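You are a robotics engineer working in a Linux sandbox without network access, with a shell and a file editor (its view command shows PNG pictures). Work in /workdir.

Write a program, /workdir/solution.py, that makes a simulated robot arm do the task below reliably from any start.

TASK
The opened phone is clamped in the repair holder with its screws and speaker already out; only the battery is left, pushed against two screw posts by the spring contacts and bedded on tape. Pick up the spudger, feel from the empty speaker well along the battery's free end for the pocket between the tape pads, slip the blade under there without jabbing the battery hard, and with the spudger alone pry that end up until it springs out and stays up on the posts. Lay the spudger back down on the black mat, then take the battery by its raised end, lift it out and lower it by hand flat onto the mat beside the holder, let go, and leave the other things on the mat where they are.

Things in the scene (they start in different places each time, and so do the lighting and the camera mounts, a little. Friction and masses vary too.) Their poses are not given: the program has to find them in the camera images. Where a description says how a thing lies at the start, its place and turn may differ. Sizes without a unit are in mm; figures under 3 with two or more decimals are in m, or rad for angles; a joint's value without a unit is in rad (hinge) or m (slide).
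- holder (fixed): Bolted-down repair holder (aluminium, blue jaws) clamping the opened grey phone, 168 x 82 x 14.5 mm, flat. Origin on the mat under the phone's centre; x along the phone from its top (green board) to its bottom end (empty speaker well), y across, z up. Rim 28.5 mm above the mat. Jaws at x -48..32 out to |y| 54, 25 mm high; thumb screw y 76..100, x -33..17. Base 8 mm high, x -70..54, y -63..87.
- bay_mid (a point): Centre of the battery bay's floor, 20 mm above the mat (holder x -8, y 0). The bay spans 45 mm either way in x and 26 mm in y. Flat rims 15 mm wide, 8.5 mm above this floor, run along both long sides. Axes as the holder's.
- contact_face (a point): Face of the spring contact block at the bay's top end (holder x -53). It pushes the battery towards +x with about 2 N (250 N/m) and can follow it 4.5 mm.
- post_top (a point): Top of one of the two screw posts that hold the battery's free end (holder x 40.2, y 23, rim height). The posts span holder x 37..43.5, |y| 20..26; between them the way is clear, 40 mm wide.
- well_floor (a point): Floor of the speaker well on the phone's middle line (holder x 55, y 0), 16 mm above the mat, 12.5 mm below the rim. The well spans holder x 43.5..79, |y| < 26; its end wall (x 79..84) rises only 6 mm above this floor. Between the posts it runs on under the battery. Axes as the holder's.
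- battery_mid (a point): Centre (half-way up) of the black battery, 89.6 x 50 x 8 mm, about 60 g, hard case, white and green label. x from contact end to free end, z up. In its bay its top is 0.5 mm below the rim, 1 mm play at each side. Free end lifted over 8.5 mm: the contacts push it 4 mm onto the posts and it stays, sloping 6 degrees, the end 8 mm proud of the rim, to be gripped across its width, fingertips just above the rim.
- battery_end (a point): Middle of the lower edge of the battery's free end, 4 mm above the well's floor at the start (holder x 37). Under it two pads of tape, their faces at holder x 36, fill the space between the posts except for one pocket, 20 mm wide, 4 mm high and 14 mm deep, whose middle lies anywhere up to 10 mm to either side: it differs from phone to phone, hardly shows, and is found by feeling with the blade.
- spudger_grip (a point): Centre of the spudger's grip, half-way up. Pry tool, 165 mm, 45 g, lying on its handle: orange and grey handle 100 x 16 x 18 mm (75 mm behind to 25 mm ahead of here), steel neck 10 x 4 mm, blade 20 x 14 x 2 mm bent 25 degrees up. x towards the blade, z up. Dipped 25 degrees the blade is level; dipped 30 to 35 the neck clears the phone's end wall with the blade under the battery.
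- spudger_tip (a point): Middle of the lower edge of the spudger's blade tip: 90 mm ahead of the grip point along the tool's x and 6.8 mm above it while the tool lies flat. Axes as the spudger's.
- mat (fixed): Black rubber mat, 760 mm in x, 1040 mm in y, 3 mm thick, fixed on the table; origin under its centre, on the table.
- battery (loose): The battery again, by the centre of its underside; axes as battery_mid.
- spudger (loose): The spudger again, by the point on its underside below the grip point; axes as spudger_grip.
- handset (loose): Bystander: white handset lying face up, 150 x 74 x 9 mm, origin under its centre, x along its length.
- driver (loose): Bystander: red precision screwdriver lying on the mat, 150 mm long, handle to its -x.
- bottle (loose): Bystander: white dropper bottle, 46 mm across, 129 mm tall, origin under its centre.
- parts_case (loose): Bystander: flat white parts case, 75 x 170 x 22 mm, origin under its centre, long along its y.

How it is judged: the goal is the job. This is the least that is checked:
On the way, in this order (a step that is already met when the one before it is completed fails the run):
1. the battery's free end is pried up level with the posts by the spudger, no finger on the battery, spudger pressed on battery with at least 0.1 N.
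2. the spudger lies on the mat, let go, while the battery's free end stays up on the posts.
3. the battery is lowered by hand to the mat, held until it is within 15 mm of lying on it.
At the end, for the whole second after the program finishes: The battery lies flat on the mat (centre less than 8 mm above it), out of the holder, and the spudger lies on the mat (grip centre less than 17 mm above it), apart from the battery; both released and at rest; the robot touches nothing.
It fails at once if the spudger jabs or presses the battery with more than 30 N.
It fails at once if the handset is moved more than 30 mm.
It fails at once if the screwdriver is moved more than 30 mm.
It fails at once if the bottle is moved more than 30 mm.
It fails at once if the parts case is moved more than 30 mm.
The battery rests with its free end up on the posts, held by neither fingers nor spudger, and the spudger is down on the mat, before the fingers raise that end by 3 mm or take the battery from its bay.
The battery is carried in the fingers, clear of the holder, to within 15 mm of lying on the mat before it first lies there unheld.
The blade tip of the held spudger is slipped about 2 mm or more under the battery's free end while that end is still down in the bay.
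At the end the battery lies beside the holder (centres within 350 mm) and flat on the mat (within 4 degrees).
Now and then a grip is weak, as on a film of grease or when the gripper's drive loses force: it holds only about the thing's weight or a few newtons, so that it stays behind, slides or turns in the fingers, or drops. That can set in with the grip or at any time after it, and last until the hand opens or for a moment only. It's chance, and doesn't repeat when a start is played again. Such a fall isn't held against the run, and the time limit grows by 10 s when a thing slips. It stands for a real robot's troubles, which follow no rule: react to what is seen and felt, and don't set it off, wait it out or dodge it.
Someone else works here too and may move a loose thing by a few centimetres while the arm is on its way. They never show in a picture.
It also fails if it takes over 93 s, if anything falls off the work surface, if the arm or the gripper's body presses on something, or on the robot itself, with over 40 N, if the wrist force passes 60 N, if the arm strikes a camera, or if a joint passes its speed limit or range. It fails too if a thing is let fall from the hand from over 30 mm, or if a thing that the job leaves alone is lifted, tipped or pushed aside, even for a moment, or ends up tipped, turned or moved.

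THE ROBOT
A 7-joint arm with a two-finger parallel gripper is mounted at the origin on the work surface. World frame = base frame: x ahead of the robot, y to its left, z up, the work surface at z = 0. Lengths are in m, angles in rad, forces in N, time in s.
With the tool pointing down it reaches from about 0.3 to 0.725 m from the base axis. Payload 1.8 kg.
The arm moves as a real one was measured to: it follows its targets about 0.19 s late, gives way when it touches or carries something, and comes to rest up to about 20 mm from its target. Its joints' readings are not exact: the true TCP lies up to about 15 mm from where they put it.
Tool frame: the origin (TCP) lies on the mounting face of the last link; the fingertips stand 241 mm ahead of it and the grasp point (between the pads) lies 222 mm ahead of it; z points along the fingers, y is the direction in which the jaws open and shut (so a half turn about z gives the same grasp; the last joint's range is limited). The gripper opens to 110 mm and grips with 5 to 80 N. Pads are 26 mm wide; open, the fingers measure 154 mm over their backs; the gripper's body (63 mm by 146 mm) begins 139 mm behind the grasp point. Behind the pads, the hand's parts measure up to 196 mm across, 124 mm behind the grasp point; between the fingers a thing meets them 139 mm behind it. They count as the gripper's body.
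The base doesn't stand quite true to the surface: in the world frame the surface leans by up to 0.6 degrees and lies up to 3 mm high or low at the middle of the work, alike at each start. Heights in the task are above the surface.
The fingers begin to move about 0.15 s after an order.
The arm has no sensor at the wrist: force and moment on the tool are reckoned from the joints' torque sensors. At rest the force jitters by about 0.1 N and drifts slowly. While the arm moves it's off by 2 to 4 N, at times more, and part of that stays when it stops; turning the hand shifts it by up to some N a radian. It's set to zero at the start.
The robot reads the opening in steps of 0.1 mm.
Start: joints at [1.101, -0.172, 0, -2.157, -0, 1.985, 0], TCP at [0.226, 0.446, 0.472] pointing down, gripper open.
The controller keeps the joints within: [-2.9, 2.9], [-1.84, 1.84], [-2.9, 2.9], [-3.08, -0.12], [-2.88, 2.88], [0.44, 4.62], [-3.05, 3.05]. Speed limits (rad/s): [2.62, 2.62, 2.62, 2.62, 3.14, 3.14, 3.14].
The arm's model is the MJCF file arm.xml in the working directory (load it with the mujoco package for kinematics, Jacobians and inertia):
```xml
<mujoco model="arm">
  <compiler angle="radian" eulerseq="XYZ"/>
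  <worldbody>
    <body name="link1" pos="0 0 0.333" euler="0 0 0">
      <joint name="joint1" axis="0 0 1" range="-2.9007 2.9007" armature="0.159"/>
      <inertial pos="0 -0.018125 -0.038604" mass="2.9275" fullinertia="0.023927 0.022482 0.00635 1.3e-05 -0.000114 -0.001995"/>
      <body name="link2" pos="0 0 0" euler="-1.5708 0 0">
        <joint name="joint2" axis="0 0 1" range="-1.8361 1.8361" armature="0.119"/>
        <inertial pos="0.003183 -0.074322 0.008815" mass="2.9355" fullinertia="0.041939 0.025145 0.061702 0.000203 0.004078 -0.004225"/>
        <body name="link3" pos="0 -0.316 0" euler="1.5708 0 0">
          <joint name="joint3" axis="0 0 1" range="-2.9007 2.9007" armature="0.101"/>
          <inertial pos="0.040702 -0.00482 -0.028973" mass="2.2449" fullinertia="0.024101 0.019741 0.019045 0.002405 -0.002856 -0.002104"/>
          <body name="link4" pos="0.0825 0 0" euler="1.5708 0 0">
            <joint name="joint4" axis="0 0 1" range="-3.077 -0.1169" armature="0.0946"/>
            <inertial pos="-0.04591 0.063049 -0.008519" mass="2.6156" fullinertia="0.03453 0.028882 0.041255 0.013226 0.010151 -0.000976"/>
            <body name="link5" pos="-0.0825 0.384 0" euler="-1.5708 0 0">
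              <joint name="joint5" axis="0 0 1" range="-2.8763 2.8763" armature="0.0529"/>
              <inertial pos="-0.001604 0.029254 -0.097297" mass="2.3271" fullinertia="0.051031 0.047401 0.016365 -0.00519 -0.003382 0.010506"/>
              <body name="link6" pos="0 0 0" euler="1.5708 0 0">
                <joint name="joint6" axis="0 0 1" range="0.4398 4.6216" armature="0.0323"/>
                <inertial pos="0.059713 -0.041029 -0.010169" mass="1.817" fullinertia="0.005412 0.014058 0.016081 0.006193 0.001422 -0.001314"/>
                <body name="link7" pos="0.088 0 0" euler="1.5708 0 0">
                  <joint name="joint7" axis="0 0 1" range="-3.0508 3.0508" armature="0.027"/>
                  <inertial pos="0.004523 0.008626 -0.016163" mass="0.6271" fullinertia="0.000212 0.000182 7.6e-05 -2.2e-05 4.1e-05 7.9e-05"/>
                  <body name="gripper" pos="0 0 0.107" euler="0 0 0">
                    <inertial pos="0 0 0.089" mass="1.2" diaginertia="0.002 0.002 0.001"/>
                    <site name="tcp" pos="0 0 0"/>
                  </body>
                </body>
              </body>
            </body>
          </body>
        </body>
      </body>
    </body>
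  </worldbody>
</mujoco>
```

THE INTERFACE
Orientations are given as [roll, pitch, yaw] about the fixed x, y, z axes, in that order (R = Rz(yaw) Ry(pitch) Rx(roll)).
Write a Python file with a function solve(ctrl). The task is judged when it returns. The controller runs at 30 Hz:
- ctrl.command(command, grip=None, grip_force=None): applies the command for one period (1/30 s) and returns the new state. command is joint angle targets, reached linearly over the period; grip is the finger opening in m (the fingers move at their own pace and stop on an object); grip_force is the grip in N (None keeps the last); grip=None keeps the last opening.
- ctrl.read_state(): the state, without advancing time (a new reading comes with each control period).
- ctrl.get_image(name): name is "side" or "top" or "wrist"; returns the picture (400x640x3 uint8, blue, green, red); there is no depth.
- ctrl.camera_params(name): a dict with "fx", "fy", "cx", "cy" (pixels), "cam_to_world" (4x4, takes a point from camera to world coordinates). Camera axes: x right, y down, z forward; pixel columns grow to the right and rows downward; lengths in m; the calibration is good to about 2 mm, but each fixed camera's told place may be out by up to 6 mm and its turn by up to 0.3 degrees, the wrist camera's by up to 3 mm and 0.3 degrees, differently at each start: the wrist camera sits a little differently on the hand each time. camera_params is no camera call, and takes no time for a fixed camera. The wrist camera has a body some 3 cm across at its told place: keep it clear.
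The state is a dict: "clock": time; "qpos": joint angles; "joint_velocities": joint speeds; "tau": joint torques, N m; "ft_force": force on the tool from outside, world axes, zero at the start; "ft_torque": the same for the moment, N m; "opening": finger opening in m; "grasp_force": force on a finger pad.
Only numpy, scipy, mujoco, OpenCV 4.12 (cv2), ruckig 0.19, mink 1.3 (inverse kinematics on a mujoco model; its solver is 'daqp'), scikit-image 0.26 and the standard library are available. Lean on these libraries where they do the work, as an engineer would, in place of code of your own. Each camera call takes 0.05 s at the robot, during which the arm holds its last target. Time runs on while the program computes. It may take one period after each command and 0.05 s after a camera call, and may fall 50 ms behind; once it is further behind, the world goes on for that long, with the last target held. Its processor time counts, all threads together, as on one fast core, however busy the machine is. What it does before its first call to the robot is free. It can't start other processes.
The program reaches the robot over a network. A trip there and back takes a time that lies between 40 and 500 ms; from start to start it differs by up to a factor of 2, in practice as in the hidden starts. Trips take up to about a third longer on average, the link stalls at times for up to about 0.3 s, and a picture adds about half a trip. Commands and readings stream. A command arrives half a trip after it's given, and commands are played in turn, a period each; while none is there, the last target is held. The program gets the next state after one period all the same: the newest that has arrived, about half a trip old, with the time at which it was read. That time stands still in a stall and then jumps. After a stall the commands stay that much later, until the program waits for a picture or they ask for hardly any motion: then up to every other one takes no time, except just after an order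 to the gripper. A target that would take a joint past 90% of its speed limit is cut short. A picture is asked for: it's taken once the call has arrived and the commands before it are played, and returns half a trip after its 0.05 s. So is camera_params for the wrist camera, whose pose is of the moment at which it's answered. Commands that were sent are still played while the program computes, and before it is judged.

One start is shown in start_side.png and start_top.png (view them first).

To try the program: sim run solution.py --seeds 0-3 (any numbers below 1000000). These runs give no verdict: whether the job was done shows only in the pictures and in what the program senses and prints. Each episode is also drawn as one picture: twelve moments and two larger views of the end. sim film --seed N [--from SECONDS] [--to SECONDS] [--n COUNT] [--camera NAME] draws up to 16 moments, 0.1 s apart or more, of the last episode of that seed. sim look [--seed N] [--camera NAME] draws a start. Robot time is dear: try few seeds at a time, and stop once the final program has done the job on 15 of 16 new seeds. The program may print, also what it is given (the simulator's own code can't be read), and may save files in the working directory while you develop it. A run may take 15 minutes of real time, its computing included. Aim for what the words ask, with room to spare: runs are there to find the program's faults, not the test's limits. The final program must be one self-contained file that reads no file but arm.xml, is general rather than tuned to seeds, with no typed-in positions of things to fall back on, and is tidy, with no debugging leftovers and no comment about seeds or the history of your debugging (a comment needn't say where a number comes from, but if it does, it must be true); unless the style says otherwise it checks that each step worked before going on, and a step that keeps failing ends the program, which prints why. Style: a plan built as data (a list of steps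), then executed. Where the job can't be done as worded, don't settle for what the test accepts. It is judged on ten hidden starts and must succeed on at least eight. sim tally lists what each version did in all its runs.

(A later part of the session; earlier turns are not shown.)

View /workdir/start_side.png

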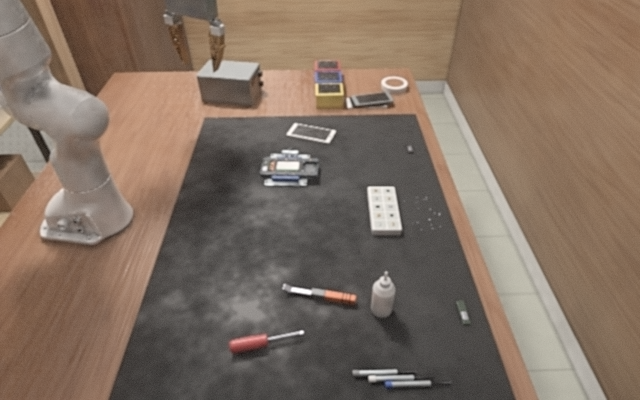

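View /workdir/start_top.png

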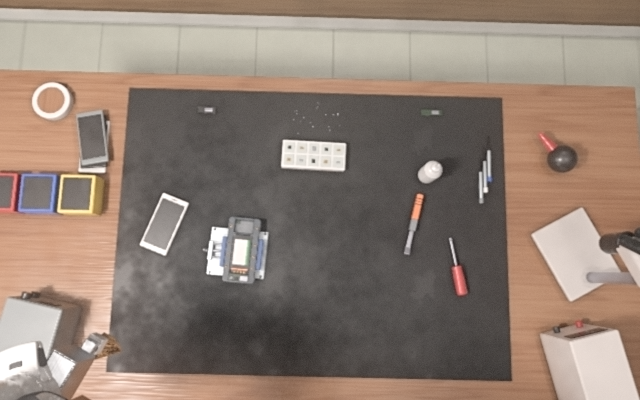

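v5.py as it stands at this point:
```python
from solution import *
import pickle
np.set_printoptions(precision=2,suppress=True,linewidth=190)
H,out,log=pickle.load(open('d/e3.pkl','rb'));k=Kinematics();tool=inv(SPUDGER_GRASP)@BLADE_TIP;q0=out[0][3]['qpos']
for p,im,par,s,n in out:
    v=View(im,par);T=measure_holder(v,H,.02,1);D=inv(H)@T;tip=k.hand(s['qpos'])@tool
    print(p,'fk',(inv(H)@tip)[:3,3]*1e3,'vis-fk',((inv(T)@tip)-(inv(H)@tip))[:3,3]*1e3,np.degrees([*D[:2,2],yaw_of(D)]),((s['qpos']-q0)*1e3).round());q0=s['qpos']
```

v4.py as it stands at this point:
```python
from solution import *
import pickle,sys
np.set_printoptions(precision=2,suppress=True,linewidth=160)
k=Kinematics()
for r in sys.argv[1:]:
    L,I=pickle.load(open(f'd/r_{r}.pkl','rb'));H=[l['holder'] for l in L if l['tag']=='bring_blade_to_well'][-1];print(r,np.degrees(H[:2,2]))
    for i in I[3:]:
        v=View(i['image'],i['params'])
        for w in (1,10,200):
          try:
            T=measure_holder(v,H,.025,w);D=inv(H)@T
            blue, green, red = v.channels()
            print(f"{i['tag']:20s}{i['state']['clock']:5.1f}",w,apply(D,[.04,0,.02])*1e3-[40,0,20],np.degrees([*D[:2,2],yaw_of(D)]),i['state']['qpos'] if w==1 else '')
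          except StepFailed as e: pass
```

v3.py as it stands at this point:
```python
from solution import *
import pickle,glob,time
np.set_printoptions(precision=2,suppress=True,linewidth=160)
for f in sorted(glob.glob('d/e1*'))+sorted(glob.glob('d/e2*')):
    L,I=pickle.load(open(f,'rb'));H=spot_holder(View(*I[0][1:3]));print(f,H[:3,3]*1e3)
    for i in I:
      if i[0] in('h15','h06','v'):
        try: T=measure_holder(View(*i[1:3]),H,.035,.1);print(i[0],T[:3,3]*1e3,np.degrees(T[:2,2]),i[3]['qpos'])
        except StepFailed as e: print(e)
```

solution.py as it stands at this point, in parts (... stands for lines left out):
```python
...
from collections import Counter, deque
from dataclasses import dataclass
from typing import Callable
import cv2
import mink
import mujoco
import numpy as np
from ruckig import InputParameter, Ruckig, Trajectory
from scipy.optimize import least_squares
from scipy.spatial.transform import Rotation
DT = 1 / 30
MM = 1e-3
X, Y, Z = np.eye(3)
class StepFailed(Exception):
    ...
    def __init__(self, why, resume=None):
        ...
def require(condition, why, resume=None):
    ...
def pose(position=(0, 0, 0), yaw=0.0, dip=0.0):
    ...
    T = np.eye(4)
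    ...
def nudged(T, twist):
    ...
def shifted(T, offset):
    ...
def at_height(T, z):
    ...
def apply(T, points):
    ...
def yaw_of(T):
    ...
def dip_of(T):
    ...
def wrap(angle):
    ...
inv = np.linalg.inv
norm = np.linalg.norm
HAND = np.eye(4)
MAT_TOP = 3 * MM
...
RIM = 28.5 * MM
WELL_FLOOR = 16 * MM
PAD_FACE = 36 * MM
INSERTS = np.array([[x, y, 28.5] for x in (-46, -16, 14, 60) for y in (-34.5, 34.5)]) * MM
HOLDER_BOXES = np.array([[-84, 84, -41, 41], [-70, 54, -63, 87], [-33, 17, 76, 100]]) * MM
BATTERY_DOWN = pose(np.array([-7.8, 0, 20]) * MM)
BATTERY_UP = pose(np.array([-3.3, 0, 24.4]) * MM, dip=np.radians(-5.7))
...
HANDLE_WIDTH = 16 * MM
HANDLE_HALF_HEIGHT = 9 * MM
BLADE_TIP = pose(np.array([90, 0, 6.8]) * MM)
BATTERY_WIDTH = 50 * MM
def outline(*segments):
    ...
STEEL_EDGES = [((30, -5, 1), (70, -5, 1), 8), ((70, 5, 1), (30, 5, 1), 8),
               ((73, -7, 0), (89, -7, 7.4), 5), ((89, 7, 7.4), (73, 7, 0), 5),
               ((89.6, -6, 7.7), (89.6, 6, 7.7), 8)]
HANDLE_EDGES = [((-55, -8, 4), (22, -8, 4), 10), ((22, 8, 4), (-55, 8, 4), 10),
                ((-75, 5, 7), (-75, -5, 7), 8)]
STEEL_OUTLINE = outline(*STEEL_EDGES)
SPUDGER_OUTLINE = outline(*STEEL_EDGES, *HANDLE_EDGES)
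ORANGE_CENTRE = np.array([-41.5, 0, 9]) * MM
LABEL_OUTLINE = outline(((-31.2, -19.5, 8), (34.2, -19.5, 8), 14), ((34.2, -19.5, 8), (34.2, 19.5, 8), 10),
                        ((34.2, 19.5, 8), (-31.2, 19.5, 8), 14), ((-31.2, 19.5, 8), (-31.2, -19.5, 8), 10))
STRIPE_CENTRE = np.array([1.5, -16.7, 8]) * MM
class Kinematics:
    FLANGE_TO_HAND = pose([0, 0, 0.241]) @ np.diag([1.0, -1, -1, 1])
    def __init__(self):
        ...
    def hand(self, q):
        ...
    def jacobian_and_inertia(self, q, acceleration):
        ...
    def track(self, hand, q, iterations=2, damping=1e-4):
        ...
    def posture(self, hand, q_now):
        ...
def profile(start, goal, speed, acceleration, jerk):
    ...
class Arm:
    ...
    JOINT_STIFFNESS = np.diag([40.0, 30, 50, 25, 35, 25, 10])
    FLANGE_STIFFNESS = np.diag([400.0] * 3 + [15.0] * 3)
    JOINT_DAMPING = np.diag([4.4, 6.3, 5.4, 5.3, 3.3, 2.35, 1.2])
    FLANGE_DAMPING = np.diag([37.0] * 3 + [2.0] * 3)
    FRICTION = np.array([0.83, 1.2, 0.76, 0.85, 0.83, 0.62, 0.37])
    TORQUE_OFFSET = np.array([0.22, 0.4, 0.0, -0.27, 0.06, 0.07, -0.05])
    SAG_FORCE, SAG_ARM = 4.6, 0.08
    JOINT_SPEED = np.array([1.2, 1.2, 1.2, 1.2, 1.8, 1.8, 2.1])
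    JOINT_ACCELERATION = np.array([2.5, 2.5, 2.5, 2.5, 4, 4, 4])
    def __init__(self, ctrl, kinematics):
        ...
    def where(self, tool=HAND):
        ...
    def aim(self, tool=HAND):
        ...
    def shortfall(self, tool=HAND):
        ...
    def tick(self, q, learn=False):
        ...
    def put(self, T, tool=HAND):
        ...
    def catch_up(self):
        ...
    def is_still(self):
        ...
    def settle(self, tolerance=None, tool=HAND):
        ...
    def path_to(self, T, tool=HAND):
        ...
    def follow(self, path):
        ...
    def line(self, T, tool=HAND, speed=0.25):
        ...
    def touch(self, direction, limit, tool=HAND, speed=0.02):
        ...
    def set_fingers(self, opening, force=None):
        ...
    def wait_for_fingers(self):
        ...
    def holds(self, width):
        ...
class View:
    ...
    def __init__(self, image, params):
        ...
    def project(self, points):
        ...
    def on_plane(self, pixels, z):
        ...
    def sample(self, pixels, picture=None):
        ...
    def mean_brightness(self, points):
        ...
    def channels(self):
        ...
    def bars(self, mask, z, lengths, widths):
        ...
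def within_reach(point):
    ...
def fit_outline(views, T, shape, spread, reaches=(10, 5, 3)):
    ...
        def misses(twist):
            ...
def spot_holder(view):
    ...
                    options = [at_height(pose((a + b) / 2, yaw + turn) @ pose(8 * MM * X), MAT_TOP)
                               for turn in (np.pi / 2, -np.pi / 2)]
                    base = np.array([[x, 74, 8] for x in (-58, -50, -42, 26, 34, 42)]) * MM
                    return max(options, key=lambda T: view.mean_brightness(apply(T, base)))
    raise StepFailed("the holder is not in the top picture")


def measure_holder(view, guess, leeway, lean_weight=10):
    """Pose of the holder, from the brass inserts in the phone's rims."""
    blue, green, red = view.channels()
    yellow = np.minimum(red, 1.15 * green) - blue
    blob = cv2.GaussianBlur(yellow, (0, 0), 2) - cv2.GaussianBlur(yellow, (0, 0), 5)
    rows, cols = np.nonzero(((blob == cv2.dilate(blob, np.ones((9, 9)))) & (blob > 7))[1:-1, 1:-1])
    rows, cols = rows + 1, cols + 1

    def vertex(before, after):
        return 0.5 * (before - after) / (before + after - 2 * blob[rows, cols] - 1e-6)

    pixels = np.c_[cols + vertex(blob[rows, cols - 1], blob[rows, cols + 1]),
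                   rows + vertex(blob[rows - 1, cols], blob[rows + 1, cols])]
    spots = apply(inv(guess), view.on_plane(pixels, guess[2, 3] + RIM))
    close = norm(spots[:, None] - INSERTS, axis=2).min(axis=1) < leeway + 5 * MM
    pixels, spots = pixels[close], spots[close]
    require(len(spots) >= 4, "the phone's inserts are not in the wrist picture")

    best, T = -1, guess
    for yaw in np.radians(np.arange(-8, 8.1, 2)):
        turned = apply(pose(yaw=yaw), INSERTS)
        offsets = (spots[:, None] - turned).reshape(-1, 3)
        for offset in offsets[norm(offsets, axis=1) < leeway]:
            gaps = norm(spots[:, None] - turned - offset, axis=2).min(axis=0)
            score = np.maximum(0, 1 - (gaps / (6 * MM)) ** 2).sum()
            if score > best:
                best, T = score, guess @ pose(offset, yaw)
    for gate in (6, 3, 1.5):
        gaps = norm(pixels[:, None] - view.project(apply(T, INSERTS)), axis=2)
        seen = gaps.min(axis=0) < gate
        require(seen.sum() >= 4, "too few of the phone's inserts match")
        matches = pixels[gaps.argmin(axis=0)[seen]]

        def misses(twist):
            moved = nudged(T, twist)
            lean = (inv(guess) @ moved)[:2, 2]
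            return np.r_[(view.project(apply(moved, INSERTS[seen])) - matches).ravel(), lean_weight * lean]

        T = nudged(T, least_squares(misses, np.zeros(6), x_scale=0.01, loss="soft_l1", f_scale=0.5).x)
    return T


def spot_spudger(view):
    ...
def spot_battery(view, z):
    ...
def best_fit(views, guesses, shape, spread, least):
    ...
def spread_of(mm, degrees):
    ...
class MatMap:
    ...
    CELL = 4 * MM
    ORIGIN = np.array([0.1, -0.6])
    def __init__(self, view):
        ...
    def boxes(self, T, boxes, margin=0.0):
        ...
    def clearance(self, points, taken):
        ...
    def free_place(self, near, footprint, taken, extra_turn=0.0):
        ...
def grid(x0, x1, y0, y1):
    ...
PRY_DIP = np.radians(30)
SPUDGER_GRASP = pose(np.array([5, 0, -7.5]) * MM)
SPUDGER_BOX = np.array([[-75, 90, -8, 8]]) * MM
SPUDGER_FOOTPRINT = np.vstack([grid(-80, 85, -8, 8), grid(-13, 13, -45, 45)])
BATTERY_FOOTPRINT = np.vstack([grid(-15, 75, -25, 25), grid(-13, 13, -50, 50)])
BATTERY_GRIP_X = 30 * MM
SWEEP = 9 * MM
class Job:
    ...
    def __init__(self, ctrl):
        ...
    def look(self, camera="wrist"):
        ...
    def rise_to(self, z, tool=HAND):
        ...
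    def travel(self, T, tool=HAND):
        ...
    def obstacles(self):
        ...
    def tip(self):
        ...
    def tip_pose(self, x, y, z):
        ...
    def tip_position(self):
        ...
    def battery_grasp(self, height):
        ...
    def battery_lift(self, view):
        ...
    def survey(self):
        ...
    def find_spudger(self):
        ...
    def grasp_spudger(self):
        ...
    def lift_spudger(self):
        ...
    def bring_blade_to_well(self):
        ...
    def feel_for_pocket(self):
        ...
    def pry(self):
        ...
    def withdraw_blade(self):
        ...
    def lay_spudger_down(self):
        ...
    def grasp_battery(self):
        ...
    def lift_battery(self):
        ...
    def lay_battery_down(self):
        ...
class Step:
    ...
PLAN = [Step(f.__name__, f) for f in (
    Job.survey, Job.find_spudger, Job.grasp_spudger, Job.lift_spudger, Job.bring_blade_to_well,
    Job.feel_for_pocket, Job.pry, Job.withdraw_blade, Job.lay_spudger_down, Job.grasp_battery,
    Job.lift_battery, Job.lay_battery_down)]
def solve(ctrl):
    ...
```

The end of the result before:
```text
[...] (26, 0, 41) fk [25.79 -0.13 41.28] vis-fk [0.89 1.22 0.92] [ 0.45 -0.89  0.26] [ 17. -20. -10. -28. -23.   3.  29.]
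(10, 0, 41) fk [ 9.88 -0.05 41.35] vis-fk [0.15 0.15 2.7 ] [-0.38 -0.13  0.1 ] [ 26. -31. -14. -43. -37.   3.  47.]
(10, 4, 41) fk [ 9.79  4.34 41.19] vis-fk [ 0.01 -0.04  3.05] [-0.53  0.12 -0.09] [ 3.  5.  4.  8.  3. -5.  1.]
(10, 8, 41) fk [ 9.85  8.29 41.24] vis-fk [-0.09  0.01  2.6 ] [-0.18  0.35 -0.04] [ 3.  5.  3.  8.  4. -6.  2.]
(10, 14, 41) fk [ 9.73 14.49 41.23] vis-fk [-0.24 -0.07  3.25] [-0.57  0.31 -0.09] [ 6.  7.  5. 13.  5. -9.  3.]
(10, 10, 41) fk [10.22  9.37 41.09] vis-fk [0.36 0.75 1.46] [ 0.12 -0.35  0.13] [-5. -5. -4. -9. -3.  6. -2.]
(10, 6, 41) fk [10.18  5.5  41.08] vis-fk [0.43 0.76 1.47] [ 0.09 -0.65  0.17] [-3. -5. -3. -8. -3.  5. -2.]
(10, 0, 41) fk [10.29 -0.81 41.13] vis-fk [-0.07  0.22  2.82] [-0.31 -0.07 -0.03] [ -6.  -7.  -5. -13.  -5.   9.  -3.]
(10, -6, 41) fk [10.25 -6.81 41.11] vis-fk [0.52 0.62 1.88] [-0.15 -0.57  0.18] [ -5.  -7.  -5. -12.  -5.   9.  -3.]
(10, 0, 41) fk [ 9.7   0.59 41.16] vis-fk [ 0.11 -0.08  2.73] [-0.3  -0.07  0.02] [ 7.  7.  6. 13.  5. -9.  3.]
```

```bash
cd /workdir; cat > v6.py <<'E'
from solution import *
import pickle,glob
np.set_printoptions(precision=2,suppress=True,linewidth=190)
def peaks(view):
    blue, green, red = view.channels();yellow = np.minimum(red, 1.15 * green) - blue
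    blob = cv2.GaussianBlur(yellow, (0, 0), 2) - cv2.GaussianBlur(yellow, (0, 0), 5)
    rows, cols = np.nonzero(((blob == cv2.dilate(blob, np.ones((9, 9)))) & (blob > 7))[1:-1, 1:-1]);rows, cols = rows + 1, cols + 1
    vertex=lambda b,a:0.5 * (b - a) / (b + a - 2 * blob[rows, cols] - 1e-6)
    return np.c_[cols + vertex(blob[rows, cols - 1], blob[rows, cols + 1]),rows + vertex(blob[rows - 1, cols], blob[rows + 1, cols])]
H,out,log=pickle.load(open('d/e3.pkl','rb'));V=[(View(o[1],o[2]),H,str(o[0])) for o in out]
L,I=pickle.load(open('d/r_0967.pkl','rb'));V+=[(View(i['image'],i['params']),I[5]['holder'],i['tag']) for i in I[4:]]
for n,(v,H,nm) in enumerate(V):
    if n in (2,4,5,13,14,15,17) or n>26:
        T=measure_holder(v,H,.02,1);p=peaks(v);pr=v.project(apply(T,INSERTS));d=norm(p[:,None]-pr,axis=2);m=p[d.argmin(0)];ok=d.min(0)<6
        print(nm,' '.join(f'{a.round(1)}{b.round(1)}' for a,b in zip(m[ok],(m-pr)[ok])))
cv2.imwrite('m.png',cv2.resize(np.vstack([np.hstack([V[i][0].image[:200,200:440] for i in r]) for r in((4,5),(29,30))]),None,fx=3.5,fy=3.5,interpolation=cv2.INTER_CUBIC))
E
python v6.py
```

View /workdir/m.png

```text
(0, 0, 35) [302.7  31.8][0.3 0.8] [422.3  30.2][ 0.1 -0.2] [303.4  81. ][-1.3 -2.4] [411.9  82.7][-0.2 -0.2] [305.8 125.8][-0.8 -0.2] [404.2 125.6][0.3 0.1] [308.9 177.7][ 0.  -0.1] [393.9 177.6][-0.1  0.2]
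(0, 0, 41) [303.4  29.7][0.3 0.8] [419.6  28. ][-0.1 -0.3] [304.3  78.2][-1.  -2.1] [410.4  79.5][ 0.2 -0.4] [306.2 122.2][-0.9 -0.1] [402.4 122.2][0.1 0.3] [309.3 173.6][ 0.1 -0.1] [392.6 173.5][-0.2  0.1]
(0, 0, 44) [303.6  28.7][1.5 1.2] [418.6  27. ][-0.1  0.1] [304.4  77.2][-0.2 -1.5] [409.4  78.3][ 0.1 -0.1] [306.5 120.4][-0.1 -0.1] [401.8 120.6][0.2 0.2] [309.1 171.6][0.1 0.1] [392.1 171.4][-0.2 -0.1]
(20, 0, 41) [302.4  43.3][ 0.3 -3.4] [415.8  46.3][-0.1 -0.1] [304.3  94.7][-0.1 -0.2] [406.9  95.3][0.1 0.5] [307.2 153.1][0.1 0.2] [395.9 152.7][-0.1 -0.2]
(44, 0, 41) [300.1   2.9][0.1 0.1] [301.4  56.2][-1.2 -3.1] [412.7  59. ][-0.1 -0.1] [305.1 125.2][-0.7 -0.1] [400.5 125.1][ 0.4 -0. ]
(40, 0, 41) [301.6  11.6][1.1 2.2] [420.9   9.9][-0.4  0.2] [302.7  63. ][-0.2 -1.3] [412.   65.6][0.7 0.5] [305.9 130.2][0.  0.4] [399.6 130.1][ 0.2 -0.7]
(26, 0, 41) [302.9  38.5][1.4 2. ] [417.6  36.1][-0.  -0.1] [303.9  86.5][-0.  -0.1] [408.4  86.9][0.1 0.3] [307.1 146.4][0.1 0.1] [397.2 146.4][-0.1 -0.1]
bring_blade_to_well [272.   35.5][ 0.  -0.7] [374.3  37.1][-0.1  0.3] [276.4  81.4][0.  0.1] [369.6  81.6][-0.  -0.2] [279.9 119.4][-0.1  0.6] [368.9 119.3][3.4 0.1] [284.7 165.7][ 0.2 -0.2]
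bring_blade_to_well [284.7   9.9][0.1 0. ] [407.4  10.1][-0.5  0.3] [287.1  63.5][-1.6 -2.3] [399.6  64.9][ 1.1 -0.2] [292.4 131. ][-1.1 -0. ] [387.9 129.9][ 0.4 -0.1]
feel_for_pocket [295.9  53.8][-0.9 -2.3] [427.8  56.2][ 0.2 -0.3] [299.  110.3][-0.1 -0. ] [414.8 110.1][-0.2  0.3] [302.2 172.8][0.5 0. ] [400.2 171.4][-0.2  0. ]
pry [295.9  45.9][-0.1 -0.8] [420.4  46.7][-0.1 -0.3] [298.5 100.8][0.1 1. ] [409.8 100.3][0.2 0.8] [302.1 162.1][ 0.8 -0.1] [396.1 161.3][-0.7 -0.1]
withdraw_blade [303.4  46.6][ 0.1 -0.3] [398.2  47.2][-0.2 -0.1] [304.5  88.3][-0.2  0.3] [392.1  88.4][0.4 0.2] [306.8 139.1][ 0.4 -0. ] [383.1 139. ][-0.3 -0.1]
lay_spudger_down [163.7  32.9][0.5 0.3] [239.6  82.4][ 0.1 -0.2] [146.2  66.2][-0.5 -0.3] [222.1 114. ][-0.  -0.1] [130.  99.][-0.9  0. ] [205.6 144.9][0.2 0.5] [108.3 146.4][0.5 0.1] [180.8 188.4][-0.2 -0.3]
grasp_battery [308.5 137.1][0.2 0. ] [387. 137.][-0.3  0.2] [308.6 171.5][-0.2 -0.1] [386.1 171.2][0.2 0.1] [308.9 204.6][-0.4  0. ] [385.5 203.9][ 0.8 -0. ] [382.8 251.2][-0.  -0.2]
grasp_battery [310.6 133.7][-0.2 -0.3] [405.1 133.8][-0.1  0.3] [311.  174.9][-0.3 -0. ] [403.3 174.8][0.1 0.3] [311.9 213.7][ 0.1 -0.1] [402.1 212.9][ 0.7 -0.6] [313.6 269.7][1.1 0.1] [397.9 269.7][-0.9  0.3]
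```

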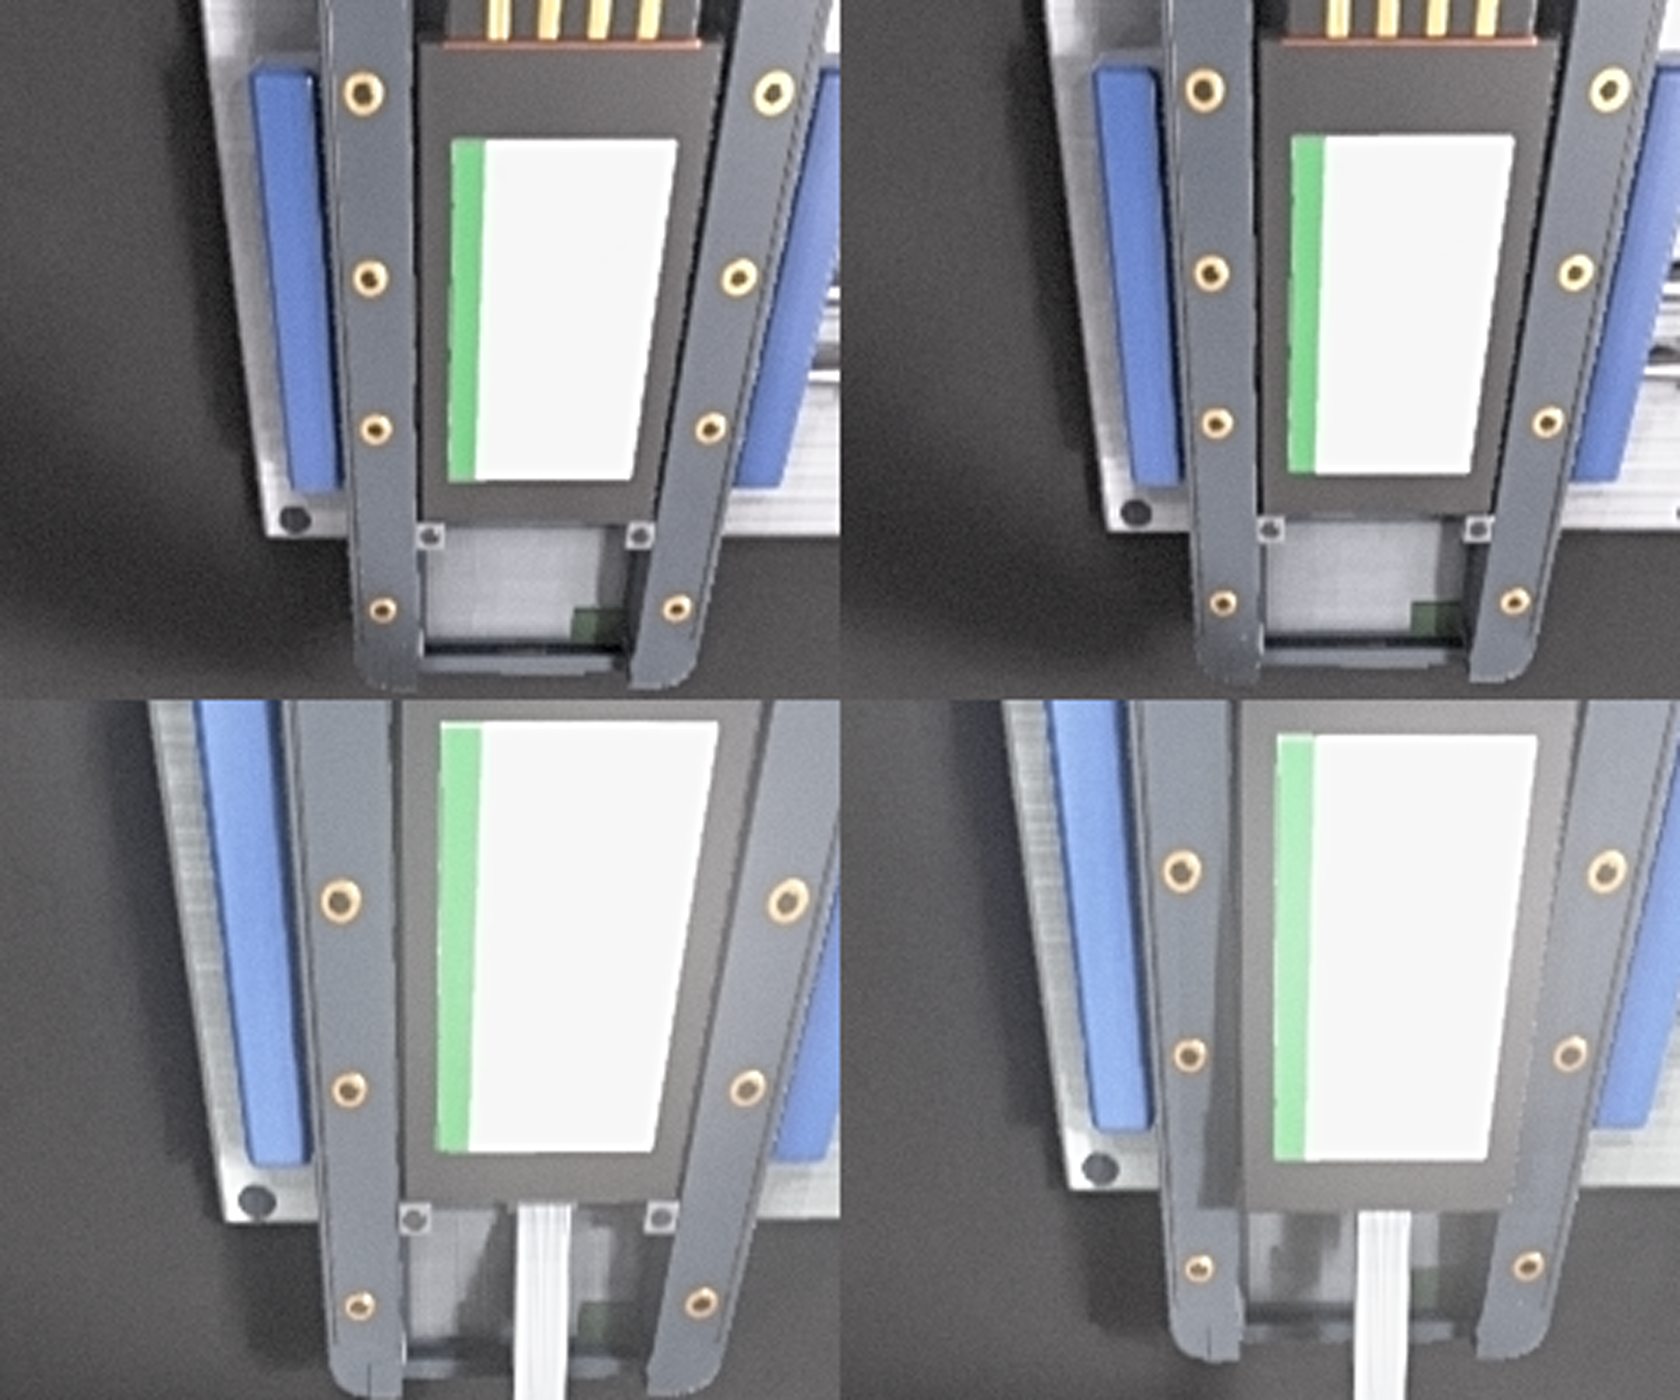

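```bash
cd /workdir; python - <<'E'
s=open('solution.py').read()
a=s.index("def measure_holder(");b=s.index("    best, T = -1, guess")
s=s[:a]+'''def brass_rings(view, holder, leeway):
    """Places, in the holder's frame, of the rings that are seen on the plane of the phone's rim."""
    cell = 0.5 * MM
    low, high = INSERTS.min(axis=0) - leeway - 8 * MM, INSERTS.max(axis=0) + leeway + 8 * MM
    x, y = np.meshgrid(np.arange(low[0], high[0], cell), np.arange(low[1], high[1], cell), indexing="ij")
    blue, _, red = view.channels()
    plane = view.sample(view.project(apply(holder, np.dstack([x, y, np.full_like(x, RIM)]))), 2 * red - blue)
    radius = np.hypot(*np.mgrid[-9:10, -9:10]) * cell
    ring = cv2.GaussianBlur(((radius > 1.4 * MM) & (radius < 3.0 * MM)).astype(np.float32), (0, 0), 1.0)
    match = cv2.matchTemplate(plane, ring, cv2.TM_CCOEFF_NORMED)
    contrast = cv2.matchTemplate(plane, ring - ring.mean(), cv2.TM_CCORR) / (ring.var() * ring.size)
    peaks = (match == cv2.dilate(match, np.ones((11, 11)))) & (match > 0.65) & (contrast > 30)
    i, j = np.add(np.nonzero(peaks[1:-1, 1:-1]), 1)

    def vertex(before, after):
        return 0.5 * (before - after) / (before + after - 2 * match[i, j] - 1e-9)

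    return np.c_[low[0] + (i + 9 + vertex(match[i - 1, j], match[i + 1, j])) * cell,
                 low[1] + (j + 9 + vertex(match[i, j - 1], match[i, j + 1])) * cell, np.full(len(i), RIM)]


def measure_holder(view, guess, leeway, lean_weight=10):
    """Pose of the holder, from the brass inserts in the phone's rims."""
    spots = brass_rings(view, guess, leeway)
    require(len(spots) >= 4, "the phone's inserts are not in the wrist picture")
    pixels = view.project(apply(guess, spots))
'''+s[b:]
open('solution.py','w').write(s)
s=open('v6.py').read().replace("p=peaks(v)","p=v.project(apply(H,brass_rings(v,H,.02)))")
open('v6.py','w').write(s)
E
python v6.py; python v5.py; python v4.py 0967 1367 | grep ' 10 '; python v3.py
```

```text
(0, 0, 35) [302.5  28.1][ 0.1 -0.5] [423.1  27.9][-0.  -0.5] [304.6  82.2][0.1 0.2] [412.7  81.9][-0.2  0.2] [306.3 126. ][0.1 0.5] [404.2 125.6][-0.3  0.6] [308.6 178. ][ 0.2 -0.3] [394.3 177.6][-0.  -0.1]
(0, 0, 41) [303.2  26.3][ 0.1 -0.5] [420.5  26.2][-0.  -0.4] [305.2  79.2][0.  0.2] [410.7  79. ][-0.1  0.2] [306.9 122.3][0.1 0.5] [402.5 122. ][-0.3  0.6] [309.  173.7][ 0.3 -0.3] [392.9 173.4][-0.1 -0.1]
(0, 0, 44) [303.6  25.4][ 0.  -0.5] [419.4  25.3][-0.  -0.4] [305.5  77.8][0.1 0.2] [409.7  77.6][-0.1  0.2] [307.2 120.6][0.2 0.6] [401.7 120.2][-0.3  0.5] [309.1 171.8][ 0.2 -0.3] [392.4 171.5][-0.  -0.1]
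(20, 0, 41) [303.1  45.7][ 0.  -0.2] [416.2  45.6][-0.  -0.2] [305.1  95. ][0.1 0.4] [407.   94.8][-0.1  0.4] [307.3 153.1][ 0.  -0.1] [396.3 152.8][ 0.  -0.1]
(44, 0, 41) [302.5  57.7][0. 0.] [413.1  57.6][-0.  0.] [305.3 125.2][-0.1 -0. ] [400.7 125. ][ 0.1 -0. ]
(40, 0, 41) [301.1   8.1][ 0.1 -0.2] [422.7   8.2][-0.1 -0.1] [303.3  64.6][-0.   0.4] [412.2  64.3][-0.1  0.3] [306.1 130.2][ 0.  -0.1] [400.1 129.9][ 0.1 -0.1]
(26, 0, 41) [302.8  35.5][ 0.  -0.2] [418.2  35.3][-0.  -0.3] [304.9  86.7][0.1 0.4] [408.7  86.4][-0.1  0.5] [307.3 146.7][ 0.1 -0.1] [397.5 146.4][-0.  -0.1]
bring_blade_to_well [273.2  36. ][ 0.  -0.4] [374.1  36.7][-0.1 -0.2] [277.2  81.5][0.1 0.2] [369.1  81.6][-0.2  0.3] [280.5 119.4][0.1 0.5] [284.5 165.7][-0.  -0.3]
bring_blade_to_well [284.1   6.5][ 0.  -0.2] [408.4   6.8][-0.  -0.2] [288.1  64.1][0.1 0.3] [398.8  63.9][-0.2  0.3] [292.5 131. ][-0.  -0.1] [388.  130.1][ 0.1 -0.1]
feel_for_pocket [296.9  57.1][ 0.  -0.3] [424.6  57.2][-0.  -0.2] [299.4 111.1][0.  0.5] [413.1 110.6][-0.1  0.4] [302.3 172.8][ 0.  -0.1] [400.  171.8][ 0.1 -0.1]
pry [297.1  48.7][ 0.1 -0.2] [418.5  48.9][-0.  -0.2] [299.4 101.2][-0.   0.4] [408.3 100.8][-0.1  0.4] [302.2 162.1][ 0.  -0.1] [396.3 161.3][ 0.1 -0.1]
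withdraw_blade [304.1  46.6][ 0.  -0.2] [397.7  47.1][-0.  -0.1] [305.2  88.3][-0.   0.3] [391.2  88.3][-0.1  0.3] [306.8 139.2][ 0.1 -0.1] [383.3 138.9][ 0.  -0.1]
lay_spudger_down [163.9  32.8][ 0.2 -0.1] [239.5  82.2][ 0.2 -0.2] [147.1  66.8][-0.   0.1] [221.8 114. ][-0.1  0. ] [130.9  99.5][-0.3  0.5] [205.  144.5][-0.1  0.2] [108.  146.3][ 0.  -0.1] [180.6 188.5][ 0.  -0.3]
grasp_battery [308.9 137.1][-0. -0.] [386.7 136.8][-0.1 -0.3] [309.3 171.5][ 0.1 -0. ] [385.5 171.2][-0.1  0.1] [309.7 204.7][ 0.1 -0. ] [384.5 204. ][0.  0.3] [382.7 251.2][-0.  -0.1]
grasp_battery [311.2 133.6][ 0.1 -0.4] [404.9 133.4][-0.1 -0.4] [311.5 174.9][0.1 0. ] [402.9 174.8][-0.1  0.1] [311.9 214.2][0.1 0.3] [401.  213.9][-0.1  0.4] [312.6 269.9][ 0.3 -0.2] [398.4 269.7][-0.1  0.1]
(0, 0, 55) fk [ 0.12  0.09 55.11] vis-fk [ 1.45 -0.49  0.81] [-0.91  0.63 -0.18] [0. 0. 0. 0. 0. 0. 0.]
(0, 0, 45) fk [ 0.38  0.24 45.15] vis-fk [ 1.66 -0.35  0.94] [-0.9   0.52 -0.14] [  7.  22. -11.   4. -26.  17.  29.]
(0, 0, 35) fk [ 0.33  0.25 35.12] vis-fk [ 1.92 -0.22  0.85] [-0.85  0.49 -0.11] [  8.  22. -12.   4. -25.  17.  28.]
(0, 0, 38) fk [-0.01  0.1  38.3 ] vis-fk [ 1.82 -0.27  0.87] [-0.83  0.5  -0.12] [-2. -8.  4. -2.  8. -5. -9.]
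(0, 0, 41) fk [ 0.14  0.19 41.31] vis-fk [ 1.75 -0.3   0.91] [-0.82  0.52 -0.12] [-2. -6.  4. -1.  8. -5. -9.]
(0, 0, 44) fk [ 0.11  0.15 44.28] vis-fk [ 1.69 -0.36  0.94] [-0.92  0.55 -0.14] [-2. -7.  4. -1.  8. -5. -9.]
(0, 0, 47) fk [ 0.14  0.18 47.29] vis-fk [ 1.62 -0.41  0.85] [-0.88  0.63 -0.15] [-2. -7.  3. -1.  8. -5. -8.]
(0, 0, 53) fk [ 0.05  0.12 53.55] vis-fk [ 1.46 -0.49  0.73] [-0.94  0.6  -0.18] [ -4. -14.   7.  -2.  15. -11. -17.]
(0, 0, 50) fk [ 0.02 -0.14 49.86] vis-fk [ 1.55 -0.41  0.87] [-0.92  0.63 -0.16] [ 2.  8. -3.  1. -7.  5.  8.]
(0, 0, 47) fk [ 0.01 -0.17 46.99] vis-fk [ 1.6  -0.36  0.91] [-0.93  0.55 -0.16] [ 2.  6. -3.  1. -7.  5.  8.]
(0, 0, 41) fk [ 0.13  0.   40.89] vis-fk [ 1.74 -0.27  0.92] [-0.9   0.47 -0.13] [  4.  14.  -7.   3. -16.  11.  17.]
(5, 0, 41) fk [ 5.3  -0.11 41.2 ] vis-fk [ 1.7  -0.12  0.81] [-0.83  0.6  -0.15] [ -8.   9.   3.  13.  12.  -0. -15.]
(10, 0, 41) fk [10.27 -0.07 41.17] vis-fk [ 1.65 -0.03  0.81] [-0.88  0.67 -0.17] [ -8.  10.   4.  13.  12.  -0. -15.]
(20, 0, 41) fk [20.34  0.08 41.16] vis-fk [1.28 0.26 1.1 ] [-0.73  0.45 -0.11] [-16.  19.   8.  27.  24.  -1. -30.]
(44, 0, 41) fk [44.07  0.16 40.86] vis-fk [0.72 0.96 1.5 ] [ 0.    0.06 -0.01] [-39.  47.  23.  67.  54.  -7. -69.]
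(40, 0, 41) fk [39.93 -0.12 41.23] vis-fk [1.06 0.79 1.11] [-0.57  0.45 -0.14] [  7.  -9.  -4. -12.  -9.   0.  12.]
(36, 0, 41) fk [35.72 -0.09 41.05] vis-fk [1.28 0.69 0.98] [-0.73  0.53 -0.12] [  7.  -8.  -4. -12.  -9.   1.  12.]
(26, 0, 41) fk [25.79 -0.13 41.28] vis-fk [1.32 0.4  1.01] [-0.64  0.48 -0.12] [ 17. -20. -10. -28. -23.   3.  29.]
(10, 0, 41) fk [ 9.88 -0.05 41.35] vis-fk [ 1.67 -0.06  0.76] [-0.84  0.66 -0.16] [ 26. -31. -14. -43. -37.   3.  47.]
(10, 4, 41) fk [ 9.79  4.34 41.19] vis-fk [ 1.54 -0.02  0.91] [-0.86  0.56 -0.14] [ 3.  5.  4.  8.  3. -5.  1.]
(10, 8, 41) fk [ 9.85  8.29 41.24] vis-fk [1.44 0.04 0.98] [-0.85  0.45 -0.12] [ 3.  5.  3.  8.  4. -6.  2.]
(10, 14, 41) fk [ 9.73 14.49 41.23] vis-fk [1.35 0.01 1.05] [-0.83  0.42 -0.11] [ 6.  7.  5. 13.  5. -9.  3.]
(10, 10, 41) fk [10.22  9.37 41.09] vis-fk [1.36 0.19 0.98] [-0.87  0.53 -0.16] [-5. -5. -4. -9. -3.  6. -2.]
(10, 6, 41) fk [10.18  5.5  41.08] vis-fk [1.45 0.09 0.91] [-0.84  0.55 -0.16] [-3. -5. -3. -8. -3.  5. -2.]
(10, 0, 41) fk [10.29 -0.81 41.13] vis-fk [1.61 0.08 0.85] [-0.88  0.64 -0.16] [ -6.  -7.  -5. -13.  -5.   9.  -3.]
(10, -6, 41) fk [10.25 -6.81 41.11] vis-fk [1.76 0.06 0.76] [-0.88  0.66 -0.18] [ -5.  -7.  -5. -12.  -5.   9.  -3.]
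(10, 0, 41) fk [ 9.7   0.59 41.16] vis-fk [ 1.72 -0.14  0.85] [-0.9   0.59 -0.14] [ 7.  7.  6. 13.  5. -9.  3.]
bring_blade_to_well  11.2 10 [-1.47 -1.06  2.73] [-0.9   1.32 -0.3 ] 
bring_blade_to_well  13.0 10 [-1.73 -0.56  2.64] [-0.33  1.59 -0.4 ] 
feel_for_pocket      19.5 10 [-1.85  0.16  2.49] [-0.63  1.57 -0.36] 
pry                  21.9 10 [-1.75 -0.15  2.43] [-0.68  1.56 -0.37] 
withdraw_blade       25.3 10 [-1.43 -1.4   1.38] [-0.74  1.3  -0.39] 
lay_spudger_down     30.6 10 [4.44 0.19 3.98] [-1.25  0.75 -0.18] 
grasp_battery        32.6 10 [ 0.91 -2.75  1.31] [-0.94  2.44 -0.25] 
grasp_battery        35.0 10 [ 1.26 -0.79  1.51] [-1.03  2.05 -0.1 ] 
bring_blade_to_well  13.0 10 [-0.57  1.21  4.02] [-0.81  0.84 -0.39] 
bring_blade_to_well  14.8 10 [-1.69 -0.15  2.77] [ 0.24  0.39 -0.22] 
d/e1_0.57_-0.11.pkl [ 565.19 -113.32    3.  ]
h15 [ 575.19 -134.51    2.97] [0.22 1.5 ] [-0.2   0.12 -0.   -2.04 -0.    2.14 -0.55]
h06 [ 575.1 -130.3    4.6] [-0.39  0.98] [-0.21  0.2  -0.01 -2.19 -0.    2.36 -0.57]
d/e1_0.59_0.16.pkl [585.11 160.2    3.  ]
h15 [593.17 150.73   2.15] [-0.9   0.22] [ 0.26  0.21 -0.   -1.92 -0.    2.11  0.58]
h06 [591.45 154.34   4.23] [-0.97  0.03] [ 0.28  0.28  0.01 -2.07  0.    2.32  0.61]
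d/e2_0.54_-0.10.pkl [544.65 -99.06   3.  ]
v [ 553.43 -108.35    2.34] [0.23 1.69] [-0.19  0.08  0.   -2.11  0.    2.17 -0.23]
v [ 554.33 -101.47    4.86] [-1.39  1.01] [ 0.21  0.06 -0.34 -2.4   0.62  2.95  2.37]
d/e2_0.65_0.13.pkl [645.28 133.41   3.  ]
v [662.   123.9    1.59] [-0.77  0.16] [ 0.2   0.39 -0.   -1.68 -0.02  2.06  0.55]
v [661.49 133.53   2.84] [-1.77  0.26] [ 0.36  0.34 -0.17 -1.99 -0.6   2.73 -2.08]
```

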